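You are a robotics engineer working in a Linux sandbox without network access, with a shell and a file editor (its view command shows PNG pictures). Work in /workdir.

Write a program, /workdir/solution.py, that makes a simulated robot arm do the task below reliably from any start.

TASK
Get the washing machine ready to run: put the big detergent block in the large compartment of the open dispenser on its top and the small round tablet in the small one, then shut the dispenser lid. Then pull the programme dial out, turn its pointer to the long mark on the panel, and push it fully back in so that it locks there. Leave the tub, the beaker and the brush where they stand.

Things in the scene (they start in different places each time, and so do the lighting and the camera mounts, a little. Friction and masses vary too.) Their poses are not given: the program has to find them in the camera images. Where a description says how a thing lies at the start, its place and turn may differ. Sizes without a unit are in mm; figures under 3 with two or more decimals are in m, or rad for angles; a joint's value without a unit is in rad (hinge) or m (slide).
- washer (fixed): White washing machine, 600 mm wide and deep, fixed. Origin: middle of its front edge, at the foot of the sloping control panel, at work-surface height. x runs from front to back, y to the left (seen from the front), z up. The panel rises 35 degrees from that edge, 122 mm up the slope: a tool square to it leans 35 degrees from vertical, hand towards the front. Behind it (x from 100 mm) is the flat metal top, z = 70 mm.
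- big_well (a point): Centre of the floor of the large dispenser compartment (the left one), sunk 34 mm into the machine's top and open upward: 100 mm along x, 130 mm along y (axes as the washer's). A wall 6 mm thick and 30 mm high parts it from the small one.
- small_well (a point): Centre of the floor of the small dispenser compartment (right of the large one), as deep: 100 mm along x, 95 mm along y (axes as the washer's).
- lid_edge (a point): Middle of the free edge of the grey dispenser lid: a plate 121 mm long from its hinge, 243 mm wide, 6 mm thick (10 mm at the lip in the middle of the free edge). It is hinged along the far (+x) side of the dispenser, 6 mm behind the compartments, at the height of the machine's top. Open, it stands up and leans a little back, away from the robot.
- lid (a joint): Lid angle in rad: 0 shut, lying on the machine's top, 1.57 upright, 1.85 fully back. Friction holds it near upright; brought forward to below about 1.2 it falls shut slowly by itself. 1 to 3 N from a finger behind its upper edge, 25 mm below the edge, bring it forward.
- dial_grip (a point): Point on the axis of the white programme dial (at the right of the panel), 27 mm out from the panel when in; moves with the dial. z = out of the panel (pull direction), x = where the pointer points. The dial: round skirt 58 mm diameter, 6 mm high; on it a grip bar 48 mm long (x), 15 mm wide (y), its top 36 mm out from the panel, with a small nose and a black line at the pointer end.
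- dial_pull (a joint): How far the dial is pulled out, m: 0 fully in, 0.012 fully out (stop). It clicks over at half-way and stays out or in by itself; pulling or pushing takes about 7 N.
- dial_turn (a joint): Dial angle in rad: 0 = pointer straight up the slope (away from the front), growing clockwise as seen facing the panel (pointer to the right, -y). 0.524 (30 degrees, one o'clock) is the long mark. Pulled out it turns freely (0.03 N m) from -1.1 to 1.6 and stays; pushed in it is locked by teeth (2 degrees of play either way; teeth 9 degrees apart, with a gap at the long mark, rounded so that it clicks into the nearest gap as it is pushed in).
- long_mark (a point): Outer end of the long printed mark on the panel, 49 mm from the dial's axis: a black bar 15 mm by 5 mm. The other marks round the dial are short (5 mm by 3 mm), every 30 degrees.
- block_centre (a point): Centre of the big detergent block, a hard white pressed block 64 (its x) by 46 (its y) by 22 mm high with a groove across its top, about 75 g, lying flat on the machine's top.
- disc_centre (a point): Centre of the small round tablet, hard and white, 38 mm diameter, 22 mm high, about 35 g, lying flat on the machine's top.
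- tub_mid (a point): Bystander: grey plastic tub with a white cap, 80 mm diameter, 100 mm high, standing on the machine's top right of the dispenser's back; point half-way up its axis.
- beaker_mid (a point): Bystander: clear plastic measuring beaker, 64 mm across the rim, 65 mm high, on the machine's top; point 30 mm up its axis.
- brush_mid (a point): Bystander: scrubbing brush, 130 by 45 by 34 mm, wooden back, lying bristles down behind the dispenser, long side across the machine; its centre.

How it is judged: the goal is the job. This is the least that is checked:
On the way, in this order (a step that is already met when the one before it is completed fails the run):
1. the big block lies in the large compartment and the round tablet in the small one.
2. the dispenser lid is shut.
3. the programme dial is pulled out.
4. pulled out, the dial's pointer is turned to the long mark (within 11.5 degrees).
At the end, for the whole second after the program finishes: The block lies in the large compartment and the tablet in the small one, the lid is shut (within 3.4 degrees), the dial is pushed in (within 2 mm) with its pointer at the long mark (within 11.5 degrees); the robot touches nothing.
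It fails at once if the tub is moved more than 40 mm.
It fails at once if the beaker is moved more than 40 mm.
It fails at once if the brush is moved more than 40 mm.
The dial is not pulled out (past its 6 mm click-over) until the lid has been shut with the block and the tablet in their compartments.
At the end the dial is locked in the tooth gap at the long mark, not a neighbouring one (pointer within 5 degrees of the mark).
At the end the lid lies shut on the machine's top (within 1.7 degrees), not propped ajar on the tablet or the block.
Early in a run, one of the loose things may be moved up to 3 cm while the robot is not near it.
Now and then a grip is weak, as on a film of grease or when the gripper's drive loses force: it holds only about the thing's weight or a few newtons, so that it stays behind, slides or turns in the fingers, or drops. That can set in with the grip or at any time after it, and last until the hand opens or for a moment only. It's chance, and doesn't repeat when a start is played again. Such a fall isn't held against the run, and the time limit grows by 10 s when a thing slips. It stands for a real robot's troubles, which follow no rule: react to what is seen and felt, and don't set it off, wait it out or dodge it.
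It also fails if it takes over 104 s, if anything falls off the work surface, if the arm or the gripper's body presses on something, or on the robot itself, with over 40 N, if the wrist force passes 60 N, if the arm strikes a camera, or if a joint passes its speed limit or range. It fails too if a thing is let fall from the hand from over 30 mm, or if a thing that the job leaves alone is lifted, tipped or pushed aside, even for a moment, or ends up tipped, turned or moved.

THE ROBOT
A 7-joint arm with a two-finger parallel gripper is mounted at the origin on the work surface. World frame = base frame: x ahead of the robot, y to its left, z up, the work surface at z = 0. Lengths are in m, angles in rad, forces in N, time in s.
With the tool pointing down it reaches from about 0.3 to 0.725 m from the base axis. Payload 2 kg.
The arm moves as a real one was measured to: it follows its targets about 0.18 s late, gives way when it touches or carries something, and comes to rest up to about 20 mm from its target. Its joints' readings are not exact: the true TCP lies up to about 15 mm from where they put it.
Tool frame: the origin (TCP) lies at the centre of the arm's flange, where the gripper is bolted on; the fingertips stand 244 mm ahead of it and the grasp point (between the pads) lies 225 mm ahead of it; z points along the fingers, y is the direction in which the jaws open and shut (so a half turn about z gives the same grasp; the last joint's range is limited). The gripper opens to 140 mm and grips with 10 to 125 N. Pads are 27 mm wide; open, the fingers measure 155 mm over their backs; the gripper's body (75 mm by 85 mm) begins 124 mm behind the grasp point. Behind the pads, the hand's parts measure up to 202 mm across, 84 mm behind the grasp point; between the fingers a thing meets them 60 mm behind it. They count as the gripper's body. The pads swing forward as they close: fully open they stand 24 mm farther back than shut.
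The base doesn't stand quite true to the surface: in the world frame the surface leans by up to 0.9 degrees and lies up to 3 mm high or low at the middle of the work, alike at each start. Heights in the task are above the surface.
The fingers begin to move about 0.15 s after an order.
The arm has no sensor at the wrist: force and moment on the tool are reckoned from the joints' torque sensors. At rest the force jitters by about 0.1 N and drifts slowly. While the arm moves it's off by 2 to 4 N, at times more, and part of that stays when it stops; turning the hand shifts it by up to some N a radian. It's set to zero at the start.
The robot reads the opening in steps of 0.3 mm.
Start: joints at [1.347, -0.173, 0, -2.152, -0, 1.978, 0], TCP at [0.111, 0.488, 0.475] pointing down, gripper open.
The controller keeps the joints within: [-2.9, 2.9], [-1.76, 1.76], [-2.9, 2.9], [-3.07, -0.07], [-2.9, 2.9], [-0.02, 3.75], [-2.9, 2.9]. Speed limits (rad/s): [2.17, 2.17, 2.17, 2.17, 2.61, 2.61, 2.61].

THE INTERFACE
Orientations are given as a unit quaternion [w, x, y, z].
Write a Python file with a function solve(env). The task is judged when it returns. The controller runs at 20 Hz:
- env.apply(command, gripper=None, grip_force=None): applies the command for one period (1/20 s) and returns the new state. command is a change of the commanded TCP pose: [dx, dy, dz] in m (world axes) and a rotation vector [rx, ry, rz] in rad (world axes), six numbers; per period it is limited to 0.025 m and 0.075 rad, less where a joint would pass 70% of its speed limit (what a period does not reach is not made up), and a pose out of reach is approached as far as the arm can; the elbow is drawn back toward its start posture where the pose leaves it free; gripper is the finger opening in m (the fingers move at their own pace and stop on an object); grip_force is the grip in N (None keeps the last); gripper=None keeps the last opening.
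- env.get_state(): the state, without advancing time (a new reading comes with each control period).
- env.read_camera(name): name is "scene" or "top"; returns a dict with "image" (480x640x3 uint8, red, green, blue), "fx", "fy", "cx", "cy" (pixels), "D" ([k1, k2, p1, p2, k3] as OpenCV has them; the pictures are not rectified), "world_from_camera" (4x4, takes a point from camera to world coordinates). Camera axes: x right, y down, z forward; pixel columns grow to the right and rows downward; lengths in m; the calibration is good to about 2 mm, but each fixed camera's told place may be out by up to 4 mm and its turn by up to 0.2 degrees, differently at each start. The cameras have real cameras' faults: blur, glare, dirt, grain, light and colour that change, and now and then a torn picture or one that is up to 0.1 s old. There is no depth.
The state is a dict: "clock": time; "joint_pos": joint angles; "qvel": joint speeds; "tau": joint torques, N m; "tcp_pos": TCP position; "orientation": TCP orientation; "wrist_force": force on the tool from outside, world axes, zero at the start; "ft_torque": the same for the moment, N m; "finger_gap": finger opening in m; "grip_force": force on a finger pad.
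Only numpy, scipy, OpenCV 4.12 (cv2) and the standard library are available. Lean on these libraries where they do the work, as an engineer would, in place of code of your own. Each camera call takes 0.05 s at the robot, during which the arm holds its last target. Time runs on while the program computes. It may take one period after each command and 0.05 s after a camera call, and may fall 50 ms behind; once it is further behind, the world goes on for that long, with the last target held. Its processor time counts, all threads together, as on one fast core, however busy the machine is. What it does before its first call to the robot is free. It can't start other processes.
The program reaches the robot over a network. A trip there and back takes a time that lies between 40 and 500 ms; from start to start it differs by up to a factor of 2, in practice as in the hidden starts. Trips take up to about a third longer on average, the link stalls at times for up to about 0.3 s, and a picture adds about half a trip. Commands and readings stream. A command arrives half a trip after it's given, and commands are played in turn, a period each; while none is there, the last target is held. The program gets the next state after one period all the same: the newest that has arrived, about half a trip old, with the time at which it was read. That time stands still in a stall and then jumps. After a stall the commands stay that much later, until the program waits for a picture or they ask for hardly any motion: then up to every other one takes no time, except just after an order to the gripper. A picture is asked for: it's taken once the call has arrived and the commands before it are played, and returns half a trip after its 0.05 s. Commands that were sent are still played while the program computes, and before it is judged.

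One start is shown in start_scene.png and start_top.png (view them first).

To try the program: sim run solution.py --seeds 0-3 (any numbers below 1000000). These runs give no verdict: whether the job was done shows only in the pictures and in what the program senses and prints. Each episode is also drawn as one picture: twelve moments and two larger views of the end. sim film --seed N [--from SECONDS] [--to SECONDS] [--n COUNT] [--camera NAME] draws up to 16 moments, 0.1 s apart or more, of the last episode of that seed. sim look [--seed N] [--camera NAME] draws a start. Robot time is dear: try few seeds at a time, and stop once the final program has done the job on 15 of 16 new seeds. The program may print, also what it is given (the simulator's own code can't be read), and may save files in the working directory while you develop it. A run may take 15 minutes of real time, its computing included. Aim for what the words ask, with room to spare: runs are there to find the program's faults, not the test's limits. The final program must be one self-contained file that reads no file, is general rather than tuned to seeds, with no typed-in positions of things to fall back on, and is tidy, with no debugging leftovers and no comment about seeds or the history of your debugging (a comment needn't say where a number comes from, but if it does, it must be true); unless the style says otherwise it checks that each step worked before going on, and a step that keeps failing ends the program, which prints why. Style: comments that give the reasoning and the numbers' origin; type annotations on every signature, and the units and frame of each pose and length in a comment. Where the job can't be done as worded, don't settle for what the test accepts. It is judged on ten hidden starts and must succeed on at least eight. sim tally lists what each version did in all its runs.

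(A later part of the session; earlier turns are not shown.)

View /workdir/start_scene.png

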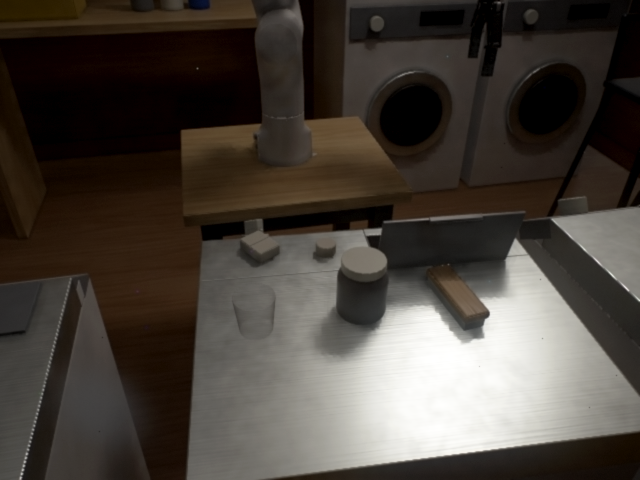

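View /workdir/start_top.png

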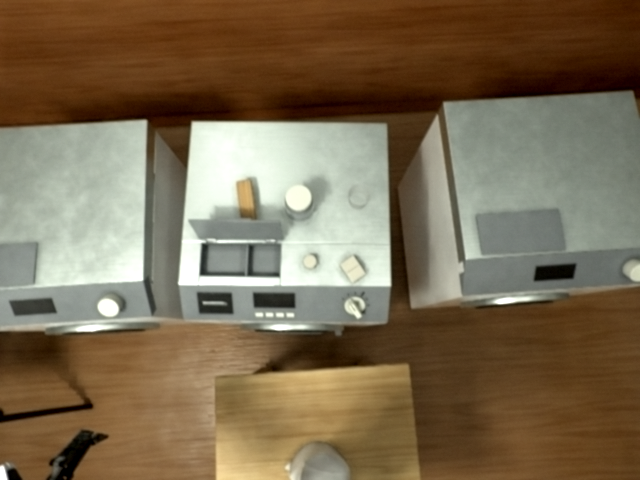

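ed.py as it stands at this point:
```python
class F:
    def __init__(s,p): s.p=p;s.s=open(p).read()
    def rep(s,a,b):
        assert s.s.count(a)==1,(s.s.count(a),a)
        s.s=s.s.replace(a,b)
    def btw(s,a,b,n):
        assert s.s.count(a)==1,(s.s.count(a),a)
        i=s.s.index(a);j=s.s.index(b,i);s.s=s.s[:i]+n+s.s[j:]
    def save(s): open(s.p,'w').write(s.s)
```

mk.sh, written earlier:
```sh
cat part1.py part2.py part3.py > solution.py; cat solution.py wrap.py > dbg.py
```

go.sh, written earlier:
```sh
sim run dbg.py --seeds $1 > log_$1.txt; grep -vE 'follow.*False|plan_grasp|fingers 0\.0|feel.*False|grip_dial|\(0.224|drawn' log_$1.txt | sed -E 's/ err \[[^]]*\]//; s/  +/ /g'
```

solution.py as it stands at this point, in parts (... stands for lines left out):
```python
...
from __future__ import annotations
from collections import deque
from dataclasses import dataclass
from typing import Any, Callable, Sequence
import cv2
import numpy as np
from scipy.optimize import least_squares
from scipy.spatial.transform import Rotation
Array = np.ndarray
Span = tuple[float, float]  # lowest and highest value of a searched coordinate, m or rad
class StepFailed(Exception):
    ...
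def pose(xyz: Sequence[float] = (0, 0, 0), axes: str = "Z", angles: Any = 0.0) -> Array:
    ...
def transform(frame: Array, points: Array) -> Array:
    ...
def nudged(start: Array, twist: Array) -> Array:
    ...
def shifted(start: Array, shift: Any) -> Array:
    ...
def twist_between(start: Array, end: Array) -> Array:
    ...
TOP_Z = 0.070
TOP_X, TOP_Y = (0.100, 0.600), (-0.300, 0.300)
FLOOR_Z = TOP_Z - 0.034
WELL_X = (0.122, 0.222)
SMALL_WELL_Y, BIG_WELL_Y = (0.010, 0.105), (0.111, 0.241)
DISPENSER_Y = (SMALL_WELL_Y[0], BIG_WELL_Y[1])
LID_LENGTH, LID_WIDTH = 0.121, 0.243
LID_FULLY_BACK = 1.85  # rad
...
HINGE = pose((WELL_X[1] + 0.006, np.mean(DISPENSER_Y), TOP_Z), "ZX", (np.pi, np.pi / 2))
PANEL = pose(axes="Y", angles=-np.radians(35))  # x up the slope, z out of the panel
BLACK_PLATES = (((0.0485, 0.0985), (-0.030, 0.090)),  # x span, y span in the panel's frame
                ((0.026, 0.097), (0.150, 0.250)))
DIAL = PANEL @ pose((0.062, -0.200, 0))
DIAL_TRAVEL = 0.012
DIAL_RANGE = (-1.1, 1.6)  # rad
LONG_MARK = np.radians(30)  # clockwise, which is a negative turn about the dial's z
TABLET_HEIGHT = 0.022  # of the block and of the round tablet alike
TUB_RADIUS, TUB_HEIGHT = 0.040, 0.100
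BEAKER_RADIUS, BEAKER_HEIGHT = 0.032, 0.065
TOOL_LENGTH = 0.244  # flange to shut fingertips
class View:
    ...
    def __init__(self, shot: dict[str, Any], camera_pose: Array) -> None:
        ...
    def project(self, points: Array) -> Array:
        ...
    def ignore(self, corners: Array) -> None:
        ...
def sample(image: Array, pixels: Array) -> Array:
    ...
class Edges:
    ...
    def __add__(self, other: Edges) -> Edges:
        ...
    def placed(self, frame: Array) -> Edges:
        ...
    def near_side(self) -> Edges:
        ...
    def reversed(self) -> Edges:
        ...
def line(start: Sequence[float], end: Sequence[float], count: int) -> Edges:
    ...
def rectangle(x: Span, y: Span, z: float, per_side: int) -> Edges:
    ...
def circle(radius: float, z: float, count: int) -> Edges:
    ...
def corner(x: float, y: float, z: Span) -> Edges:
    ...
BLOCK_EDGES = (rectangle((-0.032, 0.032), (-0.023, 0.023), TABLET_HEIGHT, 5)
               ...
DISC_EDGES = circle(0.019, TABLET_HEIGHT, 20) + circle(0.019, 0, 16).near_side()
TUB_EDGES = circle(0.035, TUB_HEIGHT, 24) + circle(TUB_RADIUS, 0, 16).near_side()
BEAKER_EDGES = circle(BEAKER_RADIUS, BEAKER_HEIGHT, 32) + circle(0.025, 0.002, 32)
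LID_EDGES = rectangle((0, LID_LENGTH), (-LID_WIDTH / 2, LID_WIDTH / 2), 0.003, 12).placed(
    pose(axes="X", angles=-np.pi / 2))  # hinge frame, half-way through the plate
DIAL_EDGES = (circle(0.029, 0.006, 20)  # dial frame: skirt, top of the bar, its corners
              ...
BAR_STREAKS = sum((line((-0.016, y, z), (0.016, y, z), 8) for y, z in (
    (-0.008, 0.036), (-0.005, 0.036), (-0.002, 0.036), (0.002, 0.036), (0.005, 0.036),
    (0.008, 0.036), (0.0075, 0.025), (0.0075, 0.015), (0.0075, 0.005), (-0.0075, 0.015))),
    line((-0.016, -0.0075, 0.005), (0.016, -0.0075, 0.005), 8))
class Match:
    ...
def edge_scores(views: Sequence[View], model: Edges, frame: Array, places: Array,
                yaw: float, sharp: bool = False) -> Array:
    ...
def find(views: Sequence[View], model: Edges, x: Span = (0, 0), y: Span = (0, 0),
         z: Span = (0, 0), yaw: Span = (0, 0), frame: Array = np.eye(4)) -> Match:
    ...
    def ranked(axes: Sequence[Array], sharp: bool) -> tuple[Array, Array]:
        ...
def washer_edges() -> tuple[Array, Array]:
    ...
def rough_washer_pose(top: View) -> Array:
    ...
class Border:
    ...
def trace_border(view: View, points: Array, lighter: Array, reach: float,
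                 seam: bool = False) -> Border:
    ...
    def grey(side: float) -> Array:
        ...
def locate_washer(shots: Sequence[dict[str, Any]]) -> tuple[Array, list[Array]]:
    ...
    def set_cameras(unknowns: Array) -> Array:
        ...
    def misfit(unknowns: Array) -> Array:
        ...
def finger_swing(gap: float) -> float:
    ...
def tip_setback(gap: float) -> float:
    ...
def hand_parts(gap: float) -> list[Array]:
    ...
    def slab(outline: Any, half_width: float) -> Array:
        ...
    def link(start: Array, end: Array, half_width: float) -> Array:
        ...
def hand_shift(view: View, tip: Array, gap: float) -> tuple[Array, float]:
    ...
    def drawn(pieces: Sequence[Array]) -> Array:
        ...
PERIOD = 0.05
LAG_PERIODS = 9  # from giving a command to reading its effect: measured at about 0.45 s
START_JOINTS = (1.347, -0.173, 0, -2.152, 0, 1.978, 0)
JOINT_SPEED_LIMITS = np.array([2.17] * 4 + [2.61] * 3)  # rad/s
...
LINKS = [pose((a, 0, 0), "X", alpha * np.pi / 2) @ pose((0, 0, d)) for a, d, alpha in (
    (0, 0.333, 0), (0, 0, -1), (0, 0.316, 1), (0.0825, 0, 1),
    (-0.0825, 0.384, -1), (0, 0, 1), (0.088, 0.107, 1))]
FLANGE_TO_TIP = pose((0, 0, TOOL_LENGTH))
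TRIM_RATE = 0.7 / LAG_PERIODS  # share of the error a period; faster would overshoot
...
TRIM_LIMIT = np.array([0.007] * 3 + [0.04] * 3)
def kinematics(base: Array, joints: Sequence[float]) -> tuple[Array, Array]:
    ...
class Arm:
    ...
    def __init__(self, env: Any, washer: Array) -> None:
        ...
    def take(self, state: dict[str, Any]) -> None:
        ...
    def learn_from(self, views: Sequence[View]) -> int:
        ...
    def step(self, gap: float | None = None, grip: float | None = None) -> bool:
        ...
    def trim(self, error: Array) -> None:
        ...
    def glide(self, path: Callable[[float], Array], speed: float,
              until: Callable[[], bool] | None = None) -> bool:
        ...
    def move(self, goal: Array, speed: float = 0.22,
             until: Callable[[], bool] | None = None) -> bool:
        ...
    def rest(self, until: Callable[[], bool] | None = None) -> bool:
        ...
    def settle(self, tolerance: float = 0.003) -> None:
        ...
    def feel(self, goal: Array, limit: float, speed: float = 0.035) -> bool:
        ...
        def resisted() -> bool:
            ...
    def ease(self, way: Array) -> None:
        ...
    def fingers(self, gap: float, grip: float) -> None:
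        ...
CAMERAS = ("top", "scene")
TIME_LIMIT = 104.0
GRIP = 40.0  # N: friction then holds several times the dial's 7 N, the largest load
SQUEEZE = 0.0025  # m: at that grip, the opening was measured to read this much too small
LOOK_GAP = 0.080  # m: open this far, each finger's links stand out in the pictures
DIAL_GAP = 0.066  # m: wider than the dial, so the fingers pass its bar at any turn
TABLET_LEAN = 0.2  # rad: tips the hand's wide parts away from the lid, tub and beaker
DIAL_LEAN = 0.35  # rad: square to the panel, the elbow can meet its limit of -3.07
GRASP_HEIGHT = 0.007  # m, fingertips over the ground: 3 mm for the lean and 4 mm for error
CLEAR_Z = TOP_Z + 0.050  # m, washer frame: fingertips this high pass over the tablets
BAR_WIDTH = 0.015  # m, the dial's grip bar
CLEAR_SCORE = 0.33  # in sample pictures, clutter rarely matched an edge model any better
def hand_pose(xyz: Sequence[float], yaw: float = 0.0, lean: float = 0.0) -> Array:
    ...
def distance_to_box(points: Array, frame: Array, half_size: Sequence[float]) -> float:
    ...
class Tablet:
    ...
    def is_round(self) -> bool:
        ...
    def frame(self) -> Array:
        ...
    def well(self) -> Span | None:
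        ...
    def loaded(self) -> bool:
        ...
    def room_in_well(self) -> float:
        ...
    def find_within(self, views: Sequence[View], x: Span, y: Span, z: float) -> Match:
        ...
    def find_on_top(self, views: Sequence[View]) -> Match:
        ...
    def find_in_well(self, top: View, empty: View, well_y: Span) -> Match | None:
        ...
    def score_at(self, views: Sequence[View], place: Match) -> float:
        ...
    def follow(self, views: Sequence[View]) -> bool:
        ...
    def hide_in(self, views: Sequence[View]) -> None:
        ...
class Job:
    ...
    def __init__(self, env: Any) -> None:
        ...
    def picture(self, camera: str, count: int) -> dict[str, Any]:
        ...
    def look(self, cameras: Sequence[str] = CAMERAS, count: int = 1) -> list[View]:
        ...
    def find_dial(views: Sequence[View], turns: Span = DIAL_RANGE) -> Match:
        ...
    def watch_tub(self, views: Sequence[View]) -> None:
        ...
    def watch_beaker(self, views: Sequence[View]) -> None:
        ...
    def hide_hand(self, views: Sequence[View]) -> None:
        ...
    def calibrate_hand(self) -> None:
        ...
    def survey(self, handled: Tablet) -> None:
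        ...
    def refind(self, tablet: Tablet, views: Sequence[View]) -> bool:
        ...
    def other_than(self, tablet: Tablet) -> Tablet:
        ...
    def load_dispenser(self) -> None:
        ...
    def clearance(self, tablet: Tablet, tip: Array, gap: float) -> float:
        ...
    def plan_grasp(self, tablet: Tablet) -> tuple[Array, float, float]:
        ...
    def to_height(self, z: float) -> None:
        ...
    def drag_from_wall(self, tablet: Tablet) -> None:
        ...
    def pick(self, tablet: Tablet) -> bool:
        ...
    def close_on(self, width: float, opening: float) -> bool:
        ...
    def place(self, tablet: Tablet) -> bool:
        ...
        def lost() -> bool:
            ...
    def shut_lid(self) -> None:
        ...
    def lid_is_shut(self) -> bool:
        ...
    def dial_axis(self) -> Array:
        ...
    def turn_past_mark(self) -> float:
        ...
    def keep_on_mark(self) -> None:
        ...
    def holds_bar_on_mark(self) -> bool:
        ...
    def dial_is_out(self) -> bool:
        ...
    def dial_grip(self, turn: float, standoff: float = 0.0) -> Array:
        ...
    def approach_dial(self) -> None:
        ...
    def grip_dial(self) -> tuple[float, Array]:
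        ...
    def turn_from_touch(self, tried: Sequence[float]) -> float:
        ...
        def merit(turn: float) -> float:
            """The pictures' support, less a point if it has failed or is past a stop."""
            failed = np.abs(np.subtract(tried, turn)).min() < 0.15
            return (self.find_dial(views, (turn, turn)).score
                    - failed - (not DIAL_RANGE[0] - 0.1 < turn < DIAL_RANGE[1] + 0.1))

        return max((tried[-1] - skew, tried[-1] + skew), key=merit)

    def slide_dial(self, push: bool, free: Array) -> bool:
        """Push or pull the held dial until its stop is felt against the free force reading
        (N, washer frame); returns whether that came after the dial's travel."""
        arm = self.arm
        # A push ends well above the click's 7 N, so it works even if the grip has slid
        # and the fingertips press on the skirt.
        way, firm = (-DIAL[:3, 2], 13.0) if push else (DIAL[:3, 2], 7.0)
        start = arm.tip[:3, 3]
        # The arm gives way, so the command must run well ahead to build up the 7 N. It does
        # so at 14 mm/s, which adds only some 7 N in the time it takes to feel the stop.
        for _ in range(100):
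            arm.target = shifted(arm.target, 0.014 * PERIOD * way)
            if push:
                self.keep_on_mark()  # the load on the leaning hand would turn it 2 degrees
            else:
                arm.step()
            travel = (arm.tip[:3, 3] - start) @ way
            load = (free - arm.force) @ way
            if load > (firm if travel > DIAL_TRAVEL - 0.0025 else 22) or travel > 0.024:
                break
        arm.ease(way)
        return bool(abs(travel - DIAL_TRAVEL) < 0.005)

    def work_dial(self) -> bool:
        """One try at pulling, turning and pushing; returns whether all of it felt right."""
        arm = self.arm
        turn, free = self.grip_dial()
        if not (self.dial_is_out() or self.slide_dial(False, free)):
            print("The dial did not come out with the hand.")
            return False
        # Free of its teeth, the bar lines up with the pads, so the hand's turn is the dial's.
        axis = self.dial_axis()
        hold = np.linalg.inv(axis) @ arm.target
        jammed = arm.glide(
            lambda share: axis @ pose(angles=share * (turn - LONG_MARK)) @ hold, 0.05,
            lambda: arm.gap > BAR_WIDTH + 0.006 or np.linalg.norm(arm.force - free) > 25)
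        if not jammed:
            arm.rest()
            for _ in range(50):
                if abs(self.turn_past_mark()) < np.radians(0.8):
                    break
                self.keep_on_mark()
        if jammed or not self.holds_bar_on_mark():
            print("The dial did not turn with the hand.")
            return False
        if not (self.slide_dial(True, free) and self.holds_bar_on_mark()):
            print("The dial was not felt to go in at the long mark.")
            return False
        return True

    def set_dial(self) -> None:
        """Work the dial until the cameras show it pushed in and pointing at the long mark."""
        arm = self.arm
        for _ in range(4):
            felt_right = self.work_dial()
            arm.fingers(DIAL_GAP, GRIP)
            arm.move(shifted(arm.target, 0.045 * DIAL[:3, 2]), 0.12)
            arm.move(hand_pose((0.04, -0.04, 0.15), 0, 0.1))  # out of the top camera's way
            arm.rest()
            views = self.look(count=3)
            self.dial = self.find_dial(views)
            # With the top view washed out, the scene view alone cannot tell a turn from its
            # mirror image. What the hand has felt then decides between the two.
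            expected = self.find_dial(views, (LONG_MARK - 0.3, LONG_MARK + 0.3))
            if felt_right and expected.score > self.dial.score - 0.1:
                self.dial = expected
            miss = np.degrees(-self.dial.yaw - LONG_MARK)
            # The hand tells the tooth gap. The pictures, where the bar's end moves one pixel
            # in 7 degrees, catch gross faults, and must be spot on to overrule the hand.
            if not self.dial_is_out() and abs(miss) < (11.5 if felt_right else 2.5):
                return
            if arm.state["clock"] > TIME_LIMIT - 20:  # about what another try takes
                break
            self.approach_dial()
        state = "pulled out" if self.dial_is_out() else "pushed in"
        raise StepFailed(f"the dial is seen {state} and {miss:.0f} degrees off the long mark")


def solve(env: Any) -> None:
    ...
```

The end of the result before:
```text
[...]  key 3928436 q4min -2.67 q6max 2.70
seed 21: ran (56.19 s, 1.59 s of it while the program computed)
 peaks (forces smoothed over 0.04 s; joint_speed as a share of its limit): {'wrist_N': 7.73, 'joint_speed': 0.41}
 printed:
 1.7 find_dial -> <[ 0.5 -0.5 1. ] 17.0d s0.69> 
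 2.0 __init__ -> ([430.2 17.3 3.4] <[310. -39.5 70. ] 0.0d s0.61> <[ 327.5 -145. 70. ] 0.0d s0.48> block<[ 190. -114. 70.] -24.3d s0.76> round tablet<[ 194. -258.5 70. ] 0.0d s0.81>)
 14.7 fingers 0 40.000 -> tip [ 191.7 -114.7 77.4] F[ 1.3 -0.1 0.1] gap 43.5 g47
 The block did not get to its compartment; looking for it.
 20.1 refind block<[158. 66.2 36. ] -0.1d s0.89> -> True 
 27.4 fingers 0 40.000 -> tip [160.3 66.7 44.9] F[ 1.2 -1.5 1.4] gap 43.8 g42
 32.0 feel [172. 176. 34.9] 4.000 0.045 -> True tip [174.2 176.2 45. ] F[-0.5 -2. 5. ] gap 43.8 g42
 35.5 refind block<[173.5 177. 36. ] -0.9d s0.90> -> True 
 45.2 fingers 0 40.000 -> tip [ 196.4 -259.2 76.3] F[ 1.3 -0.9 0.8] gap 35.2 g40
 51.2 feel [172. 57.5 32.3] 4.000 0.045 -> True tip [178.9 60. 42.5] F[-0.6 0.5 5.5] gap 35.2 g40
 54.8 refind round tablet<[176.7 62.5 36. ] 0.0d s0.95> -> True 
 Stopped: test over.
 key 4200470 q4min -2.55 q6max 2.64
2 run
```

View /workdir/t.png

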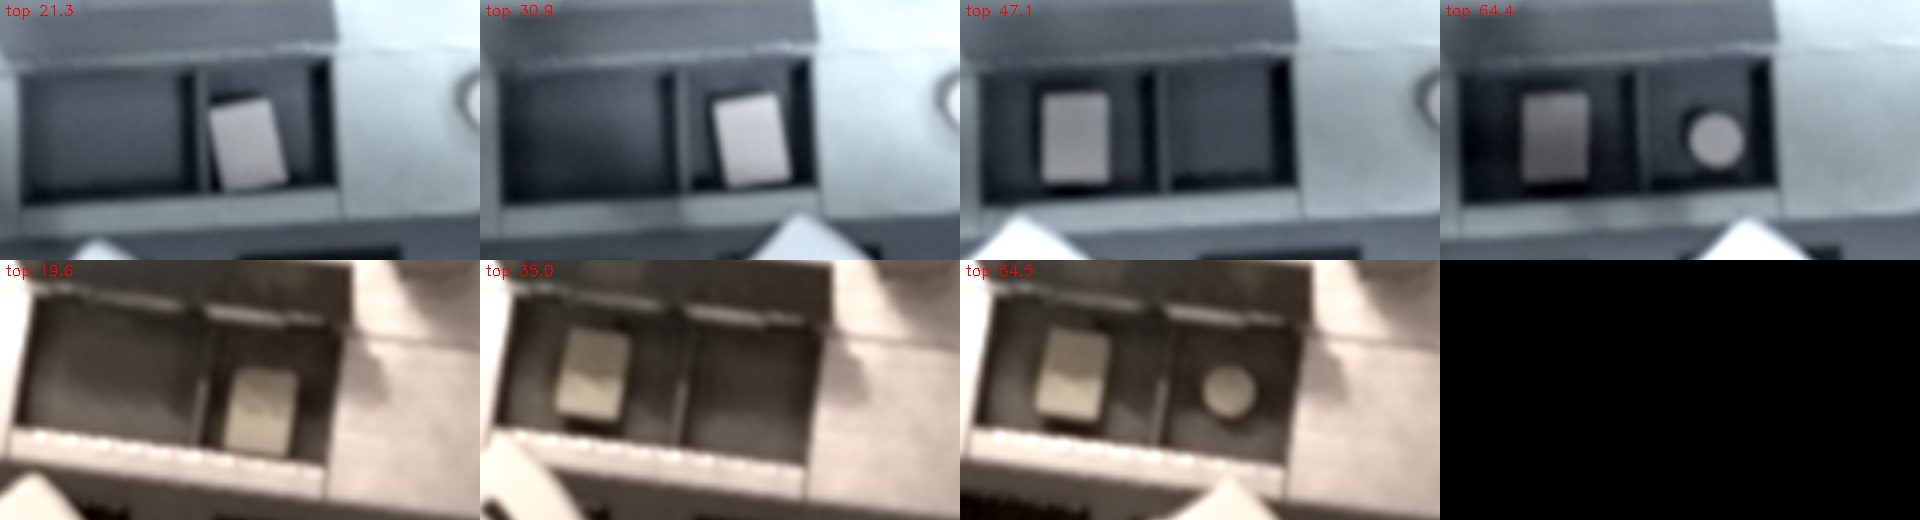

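```bash
cd /workdir; python3 - <<'E'
from ed import F
f=F('part3.py')
f.btw("    def slide_dial","        # Free of its teeth",'''    def slide_dial(self, push: bool, free: Array) -> float:
        """Push or pull the held dial until its stop is felt against the free force reading
        (N, washer frame), or the bar has plainly slid; returns the hand's travel (m)."""
        arm = self.arm
        # A push ends well above the click's 7 N, so it works even if the grip has slid
        # and the fingertips press on the skirt.
        way, at_stop = (-DIAL[:3, 2], 13.0) if push else (DIAL[:3, 2], 7.0)
        start = arm.tip[:3, 3]
        # The arm gives way, so the command must run well ahead to build up the 7 N. It does
        # so at 14 mm/s, which adds only some 7 N in the time it takes to feel the stop.
        for _ in range(100):
            arm.target = shifted(arm.target, 0.014 * PERIOD * way)
            if push:
                self.keep_on_mark()  # the load on the leaning hand would turn it 2 degrees
            else:
                arm.step()
            travel = float((arm.tip[:3, 3] - start) @ way)
            load = (free - arm.force) @ way
            if load > (at_stop if travel > DIAL_TRAVEL - 0.0025 else 18) or travel > 0.024:
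                break
        arm.ease(way)
        return travel

    def work_dial(self) -> bool:
        """One try at pulling, turning and pushing; returns whether all of it felt right."""
        arm = self.arm
        turn, free = self.grip_dial()
        # A dial left out by an earlier try is pulled too: closing pads can click it back in.
        travel = self.slide_dial(False, free)
        if travel > DIAL_TRAVEL + 0.005 or (travel < 0.007 and not self.dial_is_out()):
            print("The dial did not come out with the hand.")
            return False
''')
f.rep('''        if not (self.slide_dial(True, free) and self.holds_bar_on_mark()):''','''        # Sliding pads go up to 10 mm farther before they meet the skirt.
        travel = self.slide_dial(True, free)
        if not (0.007 < travel < DIAL_TRAVEL + 0.010 and self.holds_bar_on_mark()):''')
f.rep('''if arm.state["clock"] > TIME_LIMIT - 20:  # about what another try takes
                break''','''if felt_right and arm.state["clock"] > TIME_LIMIT - 22:
                break  # it is probably set, and another try could not be finished''')
f.save()
E
sh mk.sh; awk 'length>100{print FILENAME": "FNR}' solution.py; wc -l solution.py; sed -n '/^# Moving the arm/,$p' solution.py | head -c 29000
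```

```bash
cd /workdir; cat > inj2.py <<'E'

_N={'n':0,'on':False};_sl=Job.slide_dial
def _slide(j,push,free):
    k=int(abs(_L['looks'][0][1]['world_from_camera'][0,3])*1e7);_N['n']+=1
    if _N['n']==1 and k==4108736: j.arm.step(.018)
    r=_sl(j,push,free)
    if _N['n']==1 and k!=4108736: j.arm.step(.020)
    return r
Job.slide_dial=_slide
E
cat inj2.py >> dbg.py; sh go.sh 4-5 | grep -vE 'learn_from|refind'
```

```text
1294 solution.py
# Moving the arm
# ---------------------------------------------------------------------------------------
PERIOD = 0.05
LAG_PERIODS = 9  # from giving a command to reading its effect: measured at about 0.45 s
START_JOINTS = (1.347, -0.173, 0, -2.152, 0, 1.978, 0)
JOINT_SPEED_LIMITS = np.array([2.17] * 4 + [2.61] * 3)  # rad/s
# Modified Denavit-Hartenberg rows (a in m, d in m, alpha in quarter turns) of a Franka
# Panda; with them the joint readings give the TCP pose that the robot reports.
LINKS = [pose((a, 0, 0), "X", alpha * np.pi / 2) @ pose((0, 0, d)) for a, d, alpha in (
    (0, 0.333, 0), (0, 0, -1), (0, 0.316, 1), (0.0825, 0, 1),
    (-0.0825, 0.384, -1), (0, 0, 1), (0.088, 0.107, 1))]
FLANGE_TO_TIP = pose((0, 0, TOOL_LENGTH))
TRIM_RATE = 0.7 / LAG_PERIODS  # share of the error a period; faster would overshoot
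# Largest error (m, rad) that is trimmed at full rate, so that trimming stays a slow creep.
TRIM_LIMIT = np.array([0.007] * 3 + [0.04] * 3)


def kinematics(base: Array, joints: Sequence[float]) -> tuple[Array, Array]:
    """The tip pose (m) for joint angles (rad), and the 6x7 Jacobian from them to its twist,
    both in the frame in which the base's pose is given."""
    frames = [base]
    for link, angle in zip(LINKS, joints):
        frames.append(frames[-1] @ link @ pose(angles=angle))
    tip = frames[-1] @ FLANGE_TO_TIP
    axes, origins = np.array(frames[1:])[:, :3, 2:].transpose(2, 0, 1)
    return tip, np.c_[np.cross(axes, tip[:3, 3] - origins), axes].T


class Arm:
    """Moves the fingertips in the washer frame, making up for two separate errors: the
    readings are off (learnt from pictures), and the arm stops short of its commands (seen
    in the readings)."""

    def __init__(self, env: Any, washer: Array) -> None:
        """washer: the machine's pose in the world (m)."""
        self.env = env
        self.washer = washer
        self.from_world = np.linalg.inv(washer)
        self.target = kinematics(self.from_world, START_JOINTS)[0]  # tip, washer frame
        self.sent = self.target  # commands are changes, so only the last target matters
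        # Kalman filter over a shift of the cameras' frame (m), seven lasting joint offsets
        # and seven that hold only near the present posture (rad). The spreads give tip
        # errors of the size that the task names.
        self.offsets = np.zeros(17)
        self.prior = np.diag([0.002] * 3 + [0.006] * 7 + [0.003] * 7) ** 2
        self.covariance = self.prior.copy()
        self.forces: deque[Array] = deque(maxlen=3)
        self.take(env.get_state())

    def take(self, state: dict[str, Any]) -> None:
        """Work out the tip pose and the force on it (both washer frame) from a reading."""
        self.state = state
        self.gap = float(state["finger_gap"])
        read, jacobian = kinematics(self.from_world, state["joint_pos"])
        self.speed = np.linalg.norm(jacobian[:3] @ state["qvel"])  # m/s
        self.offsets_to_twist = np.c_[np.eye(6, 3), jacobian, jacobian]
        self.tip = nudged(read, self.offsets_to_twist @ self.offsets)
        self.forces.append(self.from_world[:3, :3] @ state["wrist_force"])
        self.force = np.median(self.forces, axis=0)  # single readings jump by 2 N in motion

    def learn_from(self, views: Sequence[View]) -> int:
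        """Correct the readings from pictures of the resting hand; returns how many of the
        pictures showed it."""
        before, used = self.tip, 0
        kept = np.r_[np.ones(10), np.full(7, 0.6)]  # the posture has changed since last time
        self.offsets *= kept
        self.covariance = self.prior + np.outer(kept, kept) * (self.covariance - self.prior)
        self.take(self.state)
        for view in views:
            shift, score = hand_shift(view, self.tip, self.gap)
            lever = -0.07 * self.tip[:3, 2]  # tip to the middle of the matched outline
            middle = self.tip[:3, 3] + lever
            to_pixels = (view.project(middle + 1e-3 * np.eye(3)) - view.project(middle)).T / 1e-3
            model = to_pixels @ (self.offsets_to_twist[:3]
                                 + np.cross(self.offsets_to_twist[3:].T, lever).T)
            precision = np.linalg.inv(model @ self.covariance @ model.T + 0.6 ** 2 * np.eye(2))
            if score < 0.3 or shift @ precision @ shift > 4.5 ** 2:
                continue  # too faint, or too far from what is known, to be the hand
            gain = self.covariance @ model.T @ precision
            self.offsets += gain @ shift
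            self.covariance -= gain @ model @ self.covariance
            self.take(self.state)
            used += 1
        # The hand has not moved, only what is known of it, so nothing is commanded.
        self.target = self.sent = nudged(self.target, twist_between(before, self.tip))
        return used

    def step(self, gap: float | None = None, grip: float | None = None) -> bool:
        """Command the target for one period, with a finger opening (m) and grip (N) if
        given; returns whether a fresh reading came back."""
        command = twist_between(*(self.washer @ tip @ np.linalg.inv(FLANGE_TO_TIP)
                                  for tip in (self.sent, self.target)))
        self.sent = self.target
        state = self.env.apply(command, gripper=gap, grip_force=grip)
        fresh = state["clock"] > self.state["clock"]
        if fresh:
            self.take(state)
        return fresh

    def trim(self, error: Array) -> None:
        """Add a share of a twist (m, rad) to the next command, without moving the target."""
        self.sent = nudged(self.sent, -TRIM_RATE * error.clip(-TRIM_LIMIT, TRIM_LIMIT))

    def glide(self, path: Callable[[float], Array], speed: float,
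              until: Callable[[], bool] | None = None) -> bool:
        """Glide the target along tip poses path(0..1) (washer frame) at a mean speed (m/s),
        without waiting for the arm; returns whether `until` cut the move short."""
        # The controller drops what it cannot do in a period, and near the front of the
        # machine small turns of the hand take large joint moves. So the path is tried on
        # the arm's model and paced to 30 % of the joints' speed on average; the peak of
        # the cosine profile is then 47 %, against the controller's 70 %.
        stations = [path(share) for share in np.linspace(0, 1, 13)]
        joints, duration = self.state["joint_pos"], 0.3
        for index, station in enumerate(stations[:1] * 2 + stations):
            tip, jacobian = kinematics(self.from_world, joints)
            twist = twist_between(tip, station)
            change = np.linalg.pinv(jacobian) @ twist
            joints = joints + change
            if index > 2:  # the first rounds only bring the model to the path's start
                duration = max(duration, (len(stations) - 1) * max(
                    np.abs(change / JOINT_SPEED_LIMITS).max() / 0.3,
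                    np.linalg.norm(twist[:3]) / speed, np.linalg.norm(twist[3:]) / 0.7))
        for phase in np.linspace(0, np.pi, int(min(duration, 6) / PERIOD) + 2)[1:]:
            self.target = path((1 - np.cos(phase)) / 2)
            if self.step() and until is not None and until():
                return True
        return False

    def move(self, goal: Array, speed: float = 0.22,
             until: Callable[[], bool] | None = None) -> bool:
        """glide() along the straight line to a tip pose (washer frame)."""
        start = self.target
        twist = twist_between(start, goal)
        return self.glide(lambda share: nudged(start, share * twist), speed, until)

    def rest(self, until: Callable[[], bool] | None = None) -> bool:
        """Wait until the arm has caught up with its commands (2 s at most); returns
        whether `until` cut the wait short."""
        readings = 0
        for _ in range(40):
            if self.step():
                readings += 1
                if until is not None and until():
                    return True
                if readings >= LAG_PERIODS and self.speed < 0.008:
                    break
        return False

    def settle(self, tolerance: float = 0.003) -> None:
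        """Trim the command until the free hand is within a tolerance (m) and 1.7 degrees of
        its target; 2.5 s at most."""
        self.rest()
        error = twist_between(self.tip, self.target)
        if np.linalg.norm(error[:3]) > 0.025 or np.linalg.norm(error[3:]) > 0.08:
            # More than friction explains, so commands were dropped: start again from here.
            goal = self.target
            self.target = self.sent = self.tip
            self.move(goal, 0.1)
            self.rest()
        free = self.force
        for _ in range(50):
            error = twist_between(self.tip, self.target)
            if np.linalg.norm(error[:3]) < tolerance and np.linalg.norm(error[3:]) < 0.03:
                return
            if np.linalg.norm(self.force - free) > 8:  # twice the sensing's error: not free
                return
            if self.step():
                self.trim(error)

    def feel(self, goal: Array, limit: float, speed: float = 0.035) -> bool:
        """Move towards a tip pose (washer frame) at a speed (m/s), but stop once something
        resists with `limit` (N) and ease off it; returns whether that happened."""
        way = goal[:3, 3] - self.target[:3, 3]
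        way /= np.linalg.norm(way)
        free = self.force

        def resisted() -> bool:
            """Called with each reading; also steers, as friction makes the hand drift."""
            error = self.target[:3, 3] - self.tip[:3, 3]
            self.trim(np.r_[error - (error @ way) * way, 0, 0, 0])
            return bool((free - self.force) @ way > limit)

        touched = self.move(goal, speed, resisted) or self.rest(resisted)
        if touched:
            self.ease(way)
        return touched

    def ease(self, way: Array) -> None:
        """Take the load off along a unit direction, by making the target meet the hand."""
        slack = (self.tip[:3, 3] - self.target[:3, 3]) @ way
        self.move(shifted(self.target, slack * way))

    def fingers(self, gap: float, grip: float) -> None:
        """Order an opening (m) and grip (N), and wait until the fingers stand still."""
        gaps = []
        for period in range(50):
            # The least grip for the first 0.35 s softens the blow when the pads land.
            if self.step(gap, 10.0 if period < 7 else grip):
                gaps.append(self.gap)
            if len(gaps) > LAG_PERIODS + 7 and np.ptp(gaps[-4:]) < 0.0005:
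                return


# ---------------------------------------------------------------------------------------
# The job
# ---------------------------------------------------------------------------------------
CAMERAS = ("top", "scene")
TIME_LIMIT = 104.0
GRIP = 40.0  # N: friction then holds several times the dial's 7 N, the largest load
SQUEEZE = 0.0025  # m: at that grip, the opening was measured to read this much too small
LOOK_GAP = 0.080  # m: open this far, each finger's links stand out in the pictures
DIAL_GAP = 0.066  # m: wider than the dial, so the fingers pass its bar at any turn
TABLET_LEAN = 0.2  # rad: tips the hand's wide parts away from the lid, tub and beaker
DIAL_LEAN = 0.35  # rad: square to the panel, the elbow can meet its limit of -3.07
GRASP_HEIGHT = 0.007  # m, fingertips over the ground: 3 mm for the lean and 4 mm for error
CLEAR_Z = TOP_Z + 0.050  # m, washer frame: fingertips this high pass over the tablets
BAR_WIDTH = 0.015  # m, the dial's grip bar
CLEAR_SCORE = 0.33  # in sample pictures, clutter rarely matched an edge model any better


def hand_pose(xyz: Sequence[float], yaw: float = 0.0, lean: float = 0.0) -> Array:
    """Tip pose at xyz (m) pointing down, jaws across the heading `yaw` (rad), with the
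    wrist leaning back from that heading by `lean` (rad)."""
    return pose(xyz, "ZYX", (yaw, -lean, np.pi))


def distance_to_box(points: Array, frame: Array, half_size: Sequence[float]) -> float:
    """Least distance (m) from points to a box centred on a frame; negative inside it."""
    beyond = np.abs(transform(np.linalg.inv(frame), points)) - half_size
    return float((np.linalg.norm(beyond.clip(0), axis=1) + beyond.max(1).clip(None, 0)).min())


@dataclass
class Tablet:
    """The detergent block or the round tablet."""

    name: str
    edges: Edges
    size: tuple[float, float]  # m along its own x and y
    well_y: Span  # m, washer frame: the compartment it belongs in
    seen: Match | None = None  # washer frame

    @property
    def is_round(self) -> bool:
        """Whether it can be gripped from any side."""
        return self.size[0] == self.size[1]

    @property
    def frame(self) -> Array:
        """Pose (m, washer frame) of the middle of its underside."""
        return pose(self.seen.xyz, "Z", self.seen.yaw)

    @property
    def well(self) -> Span | None:
        """The y span (m, washer frame) of the compartment it was last seen in, if any."""
        _, y, z = self.seen.xyz
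        if z >= TOP_Z:
            return None
        return SMALL_WELL_Y if y < SMALL_WELL_Y[1] else BIG_WELL_Y

    @property
    def loaded(self) -> bool:
        """Whether it was last seen on the floor of its own compartment."""
        return self.well == self.well_y

    def room_in_well(self) -> float:
        """The space (m) between it and the nearer side wall; endless on the machine's top."""
        if self.well is None:
            return np.inf
        y = transform(self.frame, self.edges.points)[:, 1]
        return min(y.min() - self.well[0], self.well[1] - y.max())

    def find_within(self, views: Sequence[View], x: Span, y: Span, z: float) -> Match:
        """Its best fit, lying flat at height z, with its centre in the spans (m)."""
        yaw = (0, 0) if self.is_round else (-np.pi / 2, np.pi / 2)
        return find(views, self.edges, x, y, (z, z), yaw)

    def find_on_top(self, views: Sequence[View]) -> Match:
        """Its best fit on the part of the top that lies right of the dispenser."""
        return self.find_within(views, (TOP_X[0], 0.30), (TOP_Y[0], DISPENSER_Y[0]), TOP_Z)

    def find_in_well(self, top: View, empty: View, well_y: Span) -> Match | None:
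        """Where it lies in a compartment, if it does. Only the top camera sees in; `empty`
        is its view from the start, which tells a tablet from a lasting patch of light."""
        inset = np.array([1, -1]) * (min(self.size) / 2 - 0.002)
        match = self.find_within([top], WELL_X + inset, well_y + inset, FLOOR_Z)
        # Walls and shadows make edges too, but only a tablet is lighter than the grey
        # floor nearly all the way round (it may lie against the light rim on one side).
        rim = self.edges.points[self.edges.points[:, 2] == 0] + (0, 0, TABLET_HEIGHT)
        frame = pose(match.xyz, "Z", match.yaw)
        inner, outer = sample(top.grey, top.project(transform(
            frame, np.array([rim * (0.6, 0.6, 1), rim * (1.3, 1.3, 1)]))))
        lighter = np.mean(inner > 1.08 * outer)
        new = match.score - self.score_at([empty], match) > 0.25
        return match if new and lighter > 0.7 else None

    def score_at(self, views: Sequence[View], place: Match) -> float:
        """How well the views show it at a place (washer frame)."""
        return float(edge_scores(views, self.edges, np.eye(4), place.xyz[None], place.yaw)[0])

    def follow(self, views: Sequence[View]) -> bool:
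        """Look for it round its last place; returns whether it has clearly been moved."""
        x, y, z = self.seen.xyz
        reach = np.array([-0.04, 0.04])  # it may be pushed 3 cm
        match = self.find_within(views, x + reach, y + reach, z)
        stayed = self.score_at(views, self.seen)
        moved = (match.score > max(CLEAR_SCORE, stayed + 0.15)
                 and np.linalg.norm(match.xyz - self.seen.xyz) > 0.005)
        if moved:
            self.seen = match
        return bool(moved)

    def hide_in(self, views: Sequence[View]) -> None:
        """Keep its edges from being taken for something else's."""
        for view in views:
            view.ignore(transform(self.frame, self.edges.points * (1.1, 1.1, 1)))


class Job:
    """The task's steps, each checked before the next begins."""

    def __init__(self, env: Any) -> None:
        self.env = env
        shots = [self.picture(name, 3) for name in CAMERAS]
        washer, camera_poses = locate_washer(shots)
        self.camera_poses = dict(zip(CAMERAS, camera_poses))  # washer frame
        self.arm = Arm(env, washer)
        self.gripped_width = 0.0  # m, of whatever the fingers last closed on
        views = [View(shot, place) for shot, place in zip(shots, camera_poses)]
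        self.empty_dispenser = views[0]
        self.lid_angle = find(views, LID_EDGES, yaw=(np.pi / 2, LID_FULLY_BACK), frame=HINGE).yaw
        self.dial = self.find_dial(views)
        self.tub: Match | None = None  # washer frame; None as long as it hasn't been seen
        self.beaker: Match | None = None
        self.tablets = (Tablet("block", BLOCK_EDGES, (0.064, 0.046), BIG_WELL_Y),
                        Tablet("round tablet", DISC_EDGES, (0.038, 0.038), SMALL_WELL_Y))
        self.watch_tub(views)
        for tablet in self.tablets:
            tablet.seen = tablet.find_on_top(views)
            tablet.hide_in(views)
        self.watch_beaker(views)

    # ----- seeing ----------------------------------------------------------------------
    def picture(self, camera: str, count: int) -> dict[str, Any]:
        """The median of some pictures, which thins out grain and outvotes a torn one."""
        shots = [self.env.read_camera(camera) for _ in range(count)]
        return {**shots[0], "image": np.median([shot["image"] for shot in shots], axis=0)}

    def look(self, cameras: Sequence[str] = CAMERAS, count: int = 1) -> list[View]:
        """Fresh views in the washer frame, and the arm's reading to go with them."""
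        shots = [self.picture(name, count) for name in cameras]
        self.arm.take(self.env.get_state())
        return [View(shot, self.camera_poses[name]) for shot, name in zip(shots, cameras)]

    @staticmethod
    def find_dial(views: Sequence[View], turns: Span = DIAL_RANGE) -> Match:
        """The dial in the dial frame: z is its pull (m), yaw is minus its turn (rad)."""
        play = (-0.0015, 0.0015)  # about how well the machine has been located
        low, high = -turns[1], -turns[0]
        dial = find(views, DIAL_EDGES, play, play, (-0.002, DIAL_TRAVEL + 0.002), (low, high), DIAL)
        # Where one side of the bar has no contrast the outline fits askew. The streaks'
        # direction errs in other ways, so the mean of the two is the better reading.
        near = (max(low, dial.yaw - 0.4), min(high, dial.yaw + 0.4))
        streaks = find(views[:1], BAR_STREAKS, yaw=near, frame=DIAL @ pose(dial.xyz))
        if streaks.score > CLEAR_SCORE:
            dial.yaw = (dial.yaw + streaks.yaw) / 2
        return dial

    def watch_tub(self, views: Sequence[View]) -> None:
        """Note where the tub stands, and keep its white cap from being taken for a tablet."""
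        match = find(views, TUB_EDGES, (0.24, 0.5), (-0.25, 0.05), (TOP_Z, TOP_Z))
        if match.score > CLEAR_SCORE:
            self.tub = match
        if self.tub is not None:
            shell = circle(TUB_RADIUS + 0.002, 0, 16) + circle(TUB_RADIUS, TUB_HEIGHT, 16)
            for view in views:
                view.ignore(shell.points + self.tub.xyz)

    def watch_beaker(self, views: Sequence[View]) -> None:
        """Note where the beaker stands, if it shows. Being clear it is always faint, so
        the tub and the tablets must have been hidden in the views."""
        match = find(views, BEAKER_EDGES, (0.25, 0.5), (-0.28, 0), (TOP_Z, TOP_Z))
        if match.score > 0.23:
            self.beaker = match

    def hide_hand(self, views: Sequence[View]) -> None:
        """Keep the fingers' edges from being taken for a tablet's."""
        for part in hand_parts(self.arm.gap):
            for view in views:
                view.ignore(transform(self.arm.tip, part))

    def calibrate_hand(self) -> None:
        """Show the hand to both cameras. The scene camera alone cannot tell how far away
        it is, and the top one sees past the wrist only when the tool leans well over."""
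        arm = self.arm
        arm.step(LOOK_GAP, GRIP)
        arm.move(hand_pose((0.08, 0.22, 0.24), 0.3, 0.1), 0.26)  # round the open lid's corner
        for x, y in ((0.15, -0.08), (0.17, -0.14)):
            # Over the light top, with the wrist out to the left where it hides no tablet.
            arm.move(pose((x, y, 0.16), "X", -0.55) @ hand_pose((0, 0, 0), 0, 0.1))
            arm.rest()
            views = self.look()
            if arm.learn_from(views[::-1]) == len(views):
                break
        self.watch_tub(views)
        self.hide_hand(views)
        for tablet in self.tablets:
            tablet.follow(views)
            tablet.hide_in(views)
        self.watch_beaker(views)

    def survey(self, handled: Tablet) -> None:
        """Draw the hand back out of the top camera's way and see what became of a tablet."""
        arm = self.arm
        arm.move(hand_pose((0.05, arm.target[1, 3], 0.16), 0, 0.25))
        arm.rest()
        other = self.other_than(handled)
        for count in (1, 3):
            views = self.look(count=count)
            self.watch_tub(views)
            if other.well is None:
                other.follow(views)
            other.hide_in(views)
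            if self.refind(handled, views):
                handled.hide_in(views)
                self.watch_beaker(views)
                return
        raise StepFailed(f"the {handled.name} is not lying flat on the top or in a compartment")

    def refind(self, tablet: Tablet, views: Sequence[View]) -> bool:
        """Look for a tablet wherever it may have been put or dropped."""
        matches = [tablet.find_in_well(views[0], self.empty_dispenser, well_y)
                   for well_y in (SMALL_WELL_Y, BIG_WELL_Y)] + [tablet.find_on_top(views)]
        best = max(filter(None, matches), key=lambda match: match.score)
        # A faint match will do if it is just where the tablet was seen before.
        if best.score < CLEAR_SCORE and np.linalg.norm(best.xyz - tablet.seen.xyz) > 0.005:
            return False
        tablet.seen = best
        return True

    def other_than(self, tablet: Tablet) -> Tablet:
        """The round tablet for the block, and the other way round."""
        return next(other for other in self.tablets if other is not tablet)

    # ----- the tablets -----------------------------------------------------------------
    def load_dispenser(self) -> None:
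        """Move each tablet until the camera has seen both lying in their compartments."""
        for _ in range(6):
            tablet = next(tablet for tablet in self.tablets if not tablet.loaded)
            if tablet.room_in_well() < 0.013:  # a finger is 7.5 mm thick
                self.drag_from_wall(tablet)
            elif not (self.pick(tablet) and self.place(tablet)):
                print(f"The {tablet.name} did not get to its compartment; looking for it.")
            self.survey(tablet)
            if all(tablet.loaded for tablet in self.tablets):
                return
        raise StepFailed("the tablets could not be brought into their compartments")

    def clearance(self, tablet: Tablet, tip: Array, gap: float) -> float:
        """Room (m) between the tablet's neighbours and a hand that is to take it at this
        tip pose (washer frame) and opening (m)."""
        # Each piece's corners, and the points midway between them.
        points = transform(tip, np.vstack(
            [((part + part[:, None]) / 2).reshape(-1, 3) for part in hand_parts(gap)]))
        lid = HINGE @ pose(angles=self.lid_angle) @ pose((LID_LENGTH / 2, 0.003, 0))
        other = self.other_than(tablet)
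        rooms = [distance_to_box(points, lid, (LID_LENGTH / 2, 0.005, LID_WIDTH / 2)),
                 distance_to_box(points, other.frame, (*np.divide(other.size, 2), TABLET_HEIGHT))]
        for thing, radius, height in ((self.tub, TUB_RADIUS, TUB_HEIGHT),
                                      (self.beaker, BEAKER_RADIUS, BEAKER_HEIGHT)):
            if thing is None:
                continue
            x, y, z = (points - thing.xyz).T
            # Bystanders must not even be touched, so they get 5 mm extra.
            rooms.append(np.maximum(np.hypot(x, y) - radius, z - height).min() - 0.005)
        if tablet.well is not None:  # it has dropped into the wrong compartment
            sunk = points[points[:, 2] < TOP_Z, :2]
            low, high = np.transpose([WELL_X, tablet.well])
            rooms.append(min((sunk - low).min(), (high - sunk).min()))
        return min(rooms)

    def plan_grasp(self, tablet: Tablet) -> tuple[Array, float, float]:
        """The roomiest grasp: tip pose (washer frame), opening and gripped width (m)."""
        if tablet.is_round:
            ways = [(yaw, tablet.size[0]) for yaw in np.radians(np.arange(-75, 76, 15))]
        else:
            ways = [(tablet.seen.yaw + quarter * np.pi / 2, tablet.size[1 - quarter % 2])
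                    for quarter in (-1, 0, 1)]
        plans = []
        for yaw, width in ways:
            if abs(yaw) > np.pi / 2:
                continue
            # The tool's axis passes through the tablet 14 mm up, mid-way up the gripped part.
            sink = 0.014 - GRASP_HEIGHT + tip_setback(width)
            tip = hand_pose(tablet.seen.xyz + (0, 0, 0.014), yaw, TABLET_LEAN) @ pose((0, 0, sink))
            for margin in (0.016, 0.012, 0.008, 0.005):
                room = min(margin, self.clearance(tablet, tip, width + 2 * margin))
                # Given equal room: the narrower side, and less turning.
                merit = room - 0.2 * width - 0.002 * abs(yaw)
                plans.append((merit, tip, width + 2 * margin, width))
        return max(plans, key=lambda plan: plan[0])[1:]

    def to_height(self, z: float) -> None:
        """Move the fingertips straight up or down to a height (m, washer frame)."""
        self.arm.move(shifted(self.arm.target, (0, 0, z - self.arm.target[2, 3])), 0.15)

    def drag_from_wall(self, tablet: Tablet) -> None:
        """Slide a dropped tablet to the middle of the compartment it lies in, where fingers
        fit on both sides. Pressed on it, the fingertips hold it better than the floor does."""
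        arm = self.arm
        skew = (tablet.seen.yaw + np.pi / 4) % (np.pi / 2) - np.pi / 4
        arm.step(0.012, GRIP)
        arm.move(hand_pose((*tablet.seen.xyz[:2], CLEAR_Z), skew))
        self.to_height(TOP_Z + 0.012)
        arm.settle(0.004)
        # Aimed 6 mm into the tablet, the arm presses with about 4 N.
        if arm.feel(hand_pose(tablet.seen.xyz, skew), 4.0):
            self.to_height(arm.tip[2, 3] - 0.006)
            middle = (np.mean(WELL_X), np.mean(tablet.well), arm.target[2, 3])
            arm.move(hand_pose(middle), 0.03)
            arm.rest()
        self.to_height(CLEAR_Z)

    def pick(self, tablet: Tablet) -> bool:
        """Close the fingers on a tablet; returns whether they found its width."""
        arm = self.arm
        for _ in range(3):
            grasp, opening, width = self.plan_grasp(tablet)
            hover = shifted(grasp, (0, 0, CLEAR_Z - grasp[2, 3]))
            arm.step(opening, GRIP)
            arm.move(hover)
            arm.settle(0.007)
            views = self.look(["scene"])
            arm.learn_from(views)
            self.watch_tub(views)
            self.hide_hand(views)
            self.other_than(tablet).hide_in(views)
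            if tablet.well is not None or not tablet.follow(views):
                break
        arm.move(shifted(hover, (0, 0, -0.005)))
        arm.settle(0.005)
        if not arm.feel(grasp, 5.0):
            arm.settle()
        elif arm.tip[2, 3] < grasp[2, 3] + 0.009:
            self.to_height(arm.tip[2, 3] + 0.008)  # the ground; pads come forward as they close
        else:  # on top of something
            self.to_height(CLEAR_Z)
            return False
        if self.close_on(width, opening):
            return True
        self.to_height(CLEAR_Z)
        return False

    def close_on(self, width: float, opening: float) -> bool:
        """Grip something of a known width (m); if it isn't there, or lies askew, go back to
        the opening (m) and return False. A grip that is felt to be weak is taken anew."""
        arm = self.arm
        for _ in range(3):
            arm.fingers(0, GRIP)
            self.gripped_width = arm.gap + SQUEEZE
            fits = abs(self.gripped_width - width) < 0.006
            if fits and arm.state["grip_force"] > GRIP / 2:
                retu
```

```text
seed 4: ran (81.65 s, 1.42 s of it while the program computed)
 peaks (forces smoothed over 0.04 s; joint_speed as a share of its limit): {'wrist_N': 25.41, 'joint_speed': 0.43}
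 printed:
 1.4 find_dial -> <[ 1.5 -1. 2. ] 35.1d s0.60> 
 1.7 __init__ -> ([392.3 64. 1.6] <[374. -72.5 70. ] 0.0d s0.85> <[ 342.5 -227.5 70. ] 0.0d s0.29> block<[184. -76. 70.] 44.4d s0.63> round tablet<[ 193.5 -174.5 70. ] 0.0d s0.55>)
 13.9 fingers 0 40.000 -> tip [187.8 -74.5 77.5] F[1.5 1.9 0.1] gap 43.8 g42
 20.1 feel [172. 176. 33.5] 4.000 0.045 -> True tip [174.9 175.9 45.7] F[-0.4 2.8 3.9] gap 43.8 g42
 31.6 fingers 0 40.000 -> tip [ 197.1 -174.7 75.5] F[0.8 2.3 0.2] gap 35.2 g39
 36.1 feel [172. 57.5 31.5] 4.000 0.045 -> True tip [175.2 57.1 42.8] F[0.2 3.6 5.9] gap 35.2 g40
 48.4 lid_is_shut -> True 
 52.6 fingers 0 40.000 -> tip [ 38.2 -200.6 48.8] F[-5.9 6.8 5.3] gap 13.1 g41
 56.2 slide_dial False -> 0.024 [ 9.2 -6.7 49.2]tip [ 30.1 -206.7 81.2] F[ 1.7 2.4 -0.5] gap 18.1 g0
 The dial did not come out with the hand.
 60.6 find_dial -> <[ 1.5 -1. 2. ] 33.9d s0.61> 
 67.6 fingers 0 40.000 -> tip [ 38.8 -200.5 47. ] F[-5.3 5.9 5.4] gap 13.1 g42
 70.2 slide_dial False -> 0.012 [-3.1 -0.9 28.6]tip [ 31.8 -200.9 57.3] F[ 6.8 1.6 -11.5] gap 12.8 g42
 73.3 holds_bar_on_mark -> True -0.777
 75.8 slide_dial True -> 0.012 [-4.5 -0.8 16.5]tip [ 37.6 -200.8 46.5] F[-8.5 1.7 13.1] gap 12.8 g45
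 75.8 holds_bar_on_mark -> True 0.642
 80.2 find_dial -> <[1.5 0. 2. ] -29.7d s0.57> 
 Done: dispenser loaded, lid shut, dial locked at the long mark.
 key 4108736 q4min -2.92 q6max 3.02
seed 5: ran (89.6 s, 1.35 s of it while the program computed)
 peaks (forces smoothed over 0.04 s; joint_speed as a share of its limit): {'wrist_N': 24.9, 'joint_speed': 0.41}
 printed:
 2.0 find_dial -> <[ 1.5 -1. 2. ] 8.6d s0.62> 
 2.3 __init__ -> ([421.7 26.4 1.3] <[345.5 -85.5 70. ] 0.0d s0.77> <[ 342.5 -203.3 70. ] 0.0d s0.32> block<[ 201. -175.5 70. ] 10.4d s0.82> round tablet<[201. -95. 70.] 0.0d s0.67>)
 16.0 fingers 0 40.000 -> tip [ 202.7 -175.8 76.4] F[ 1.2 -0.1 0.7] gap 43.8 g40
 22.6 feel [172. 176. 32.4] 4.000 0.045 -> True tip [175.6 179. 43.7] F[ 0.4 -1.5 5.2] gap 43.8 g40
 35.1 fingers 0 40.000 -> tip [205.4 -94.1 77. ] F[ 1.6 -0.9 1.2] gap 35.2 g40
 39.8 feel [172. 57.5 33. ] 4.000 0.045 -> True tip [173.8 57.1 43.2] F[ 0.6 -1.8 4.7] gap 35.2 g40
 52.7 lid_is_shut -> True 
 58.0 fingers 0 40.000 -> tip [ 40. -200. 46.5] F[-1. 0.1 2.6] gap 13.1 g40
 60.8 slide_dial False -> 0.012 [-2.4 -0.3 27.5]tip [ 33. -200.3 56.7] F[ 4.9 0.4 -8.4] gap 13.1 g42
 63.4 holds_bar_on_mark -> False -0.657
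 The dial did not turn with the hand.
 68.4 find_dial -> <[ 1.5 -1. 13.5] -22.1d s0.66> 
 76.4 fingers 0 40.000 -> tip [ 33.9 -202.1 56.4] F[-3. -2.8 3.8] gap 13.1 g42
 79.3 slide_dial False -> 0.001 [-1.8 -2. 27.3]tip [ 33.6 -202. 56.9] F[ 14.9 -2.9 -19.3] gap 13.1 g39
 80.9 holds_bar_on_mark -> True -0.757
 83.2 slide_dial True -> 0.012 [-2.4 -2.1 14.6]tip [ 40.5 -202.1 46.2] F[-10. -4.9 13.5] gap 13.1 g43
 83.2 holds_bar_on_mark -> True 0.256
 88.1 find_dial -> <[ 1.5 -1. 1.5] -26.4d s0.66> 
 Done: dispenser loaded, lid shut, dial locked at the long mark.
 key 3974856 q4min -2.78 q6max 2.86
2 run
```

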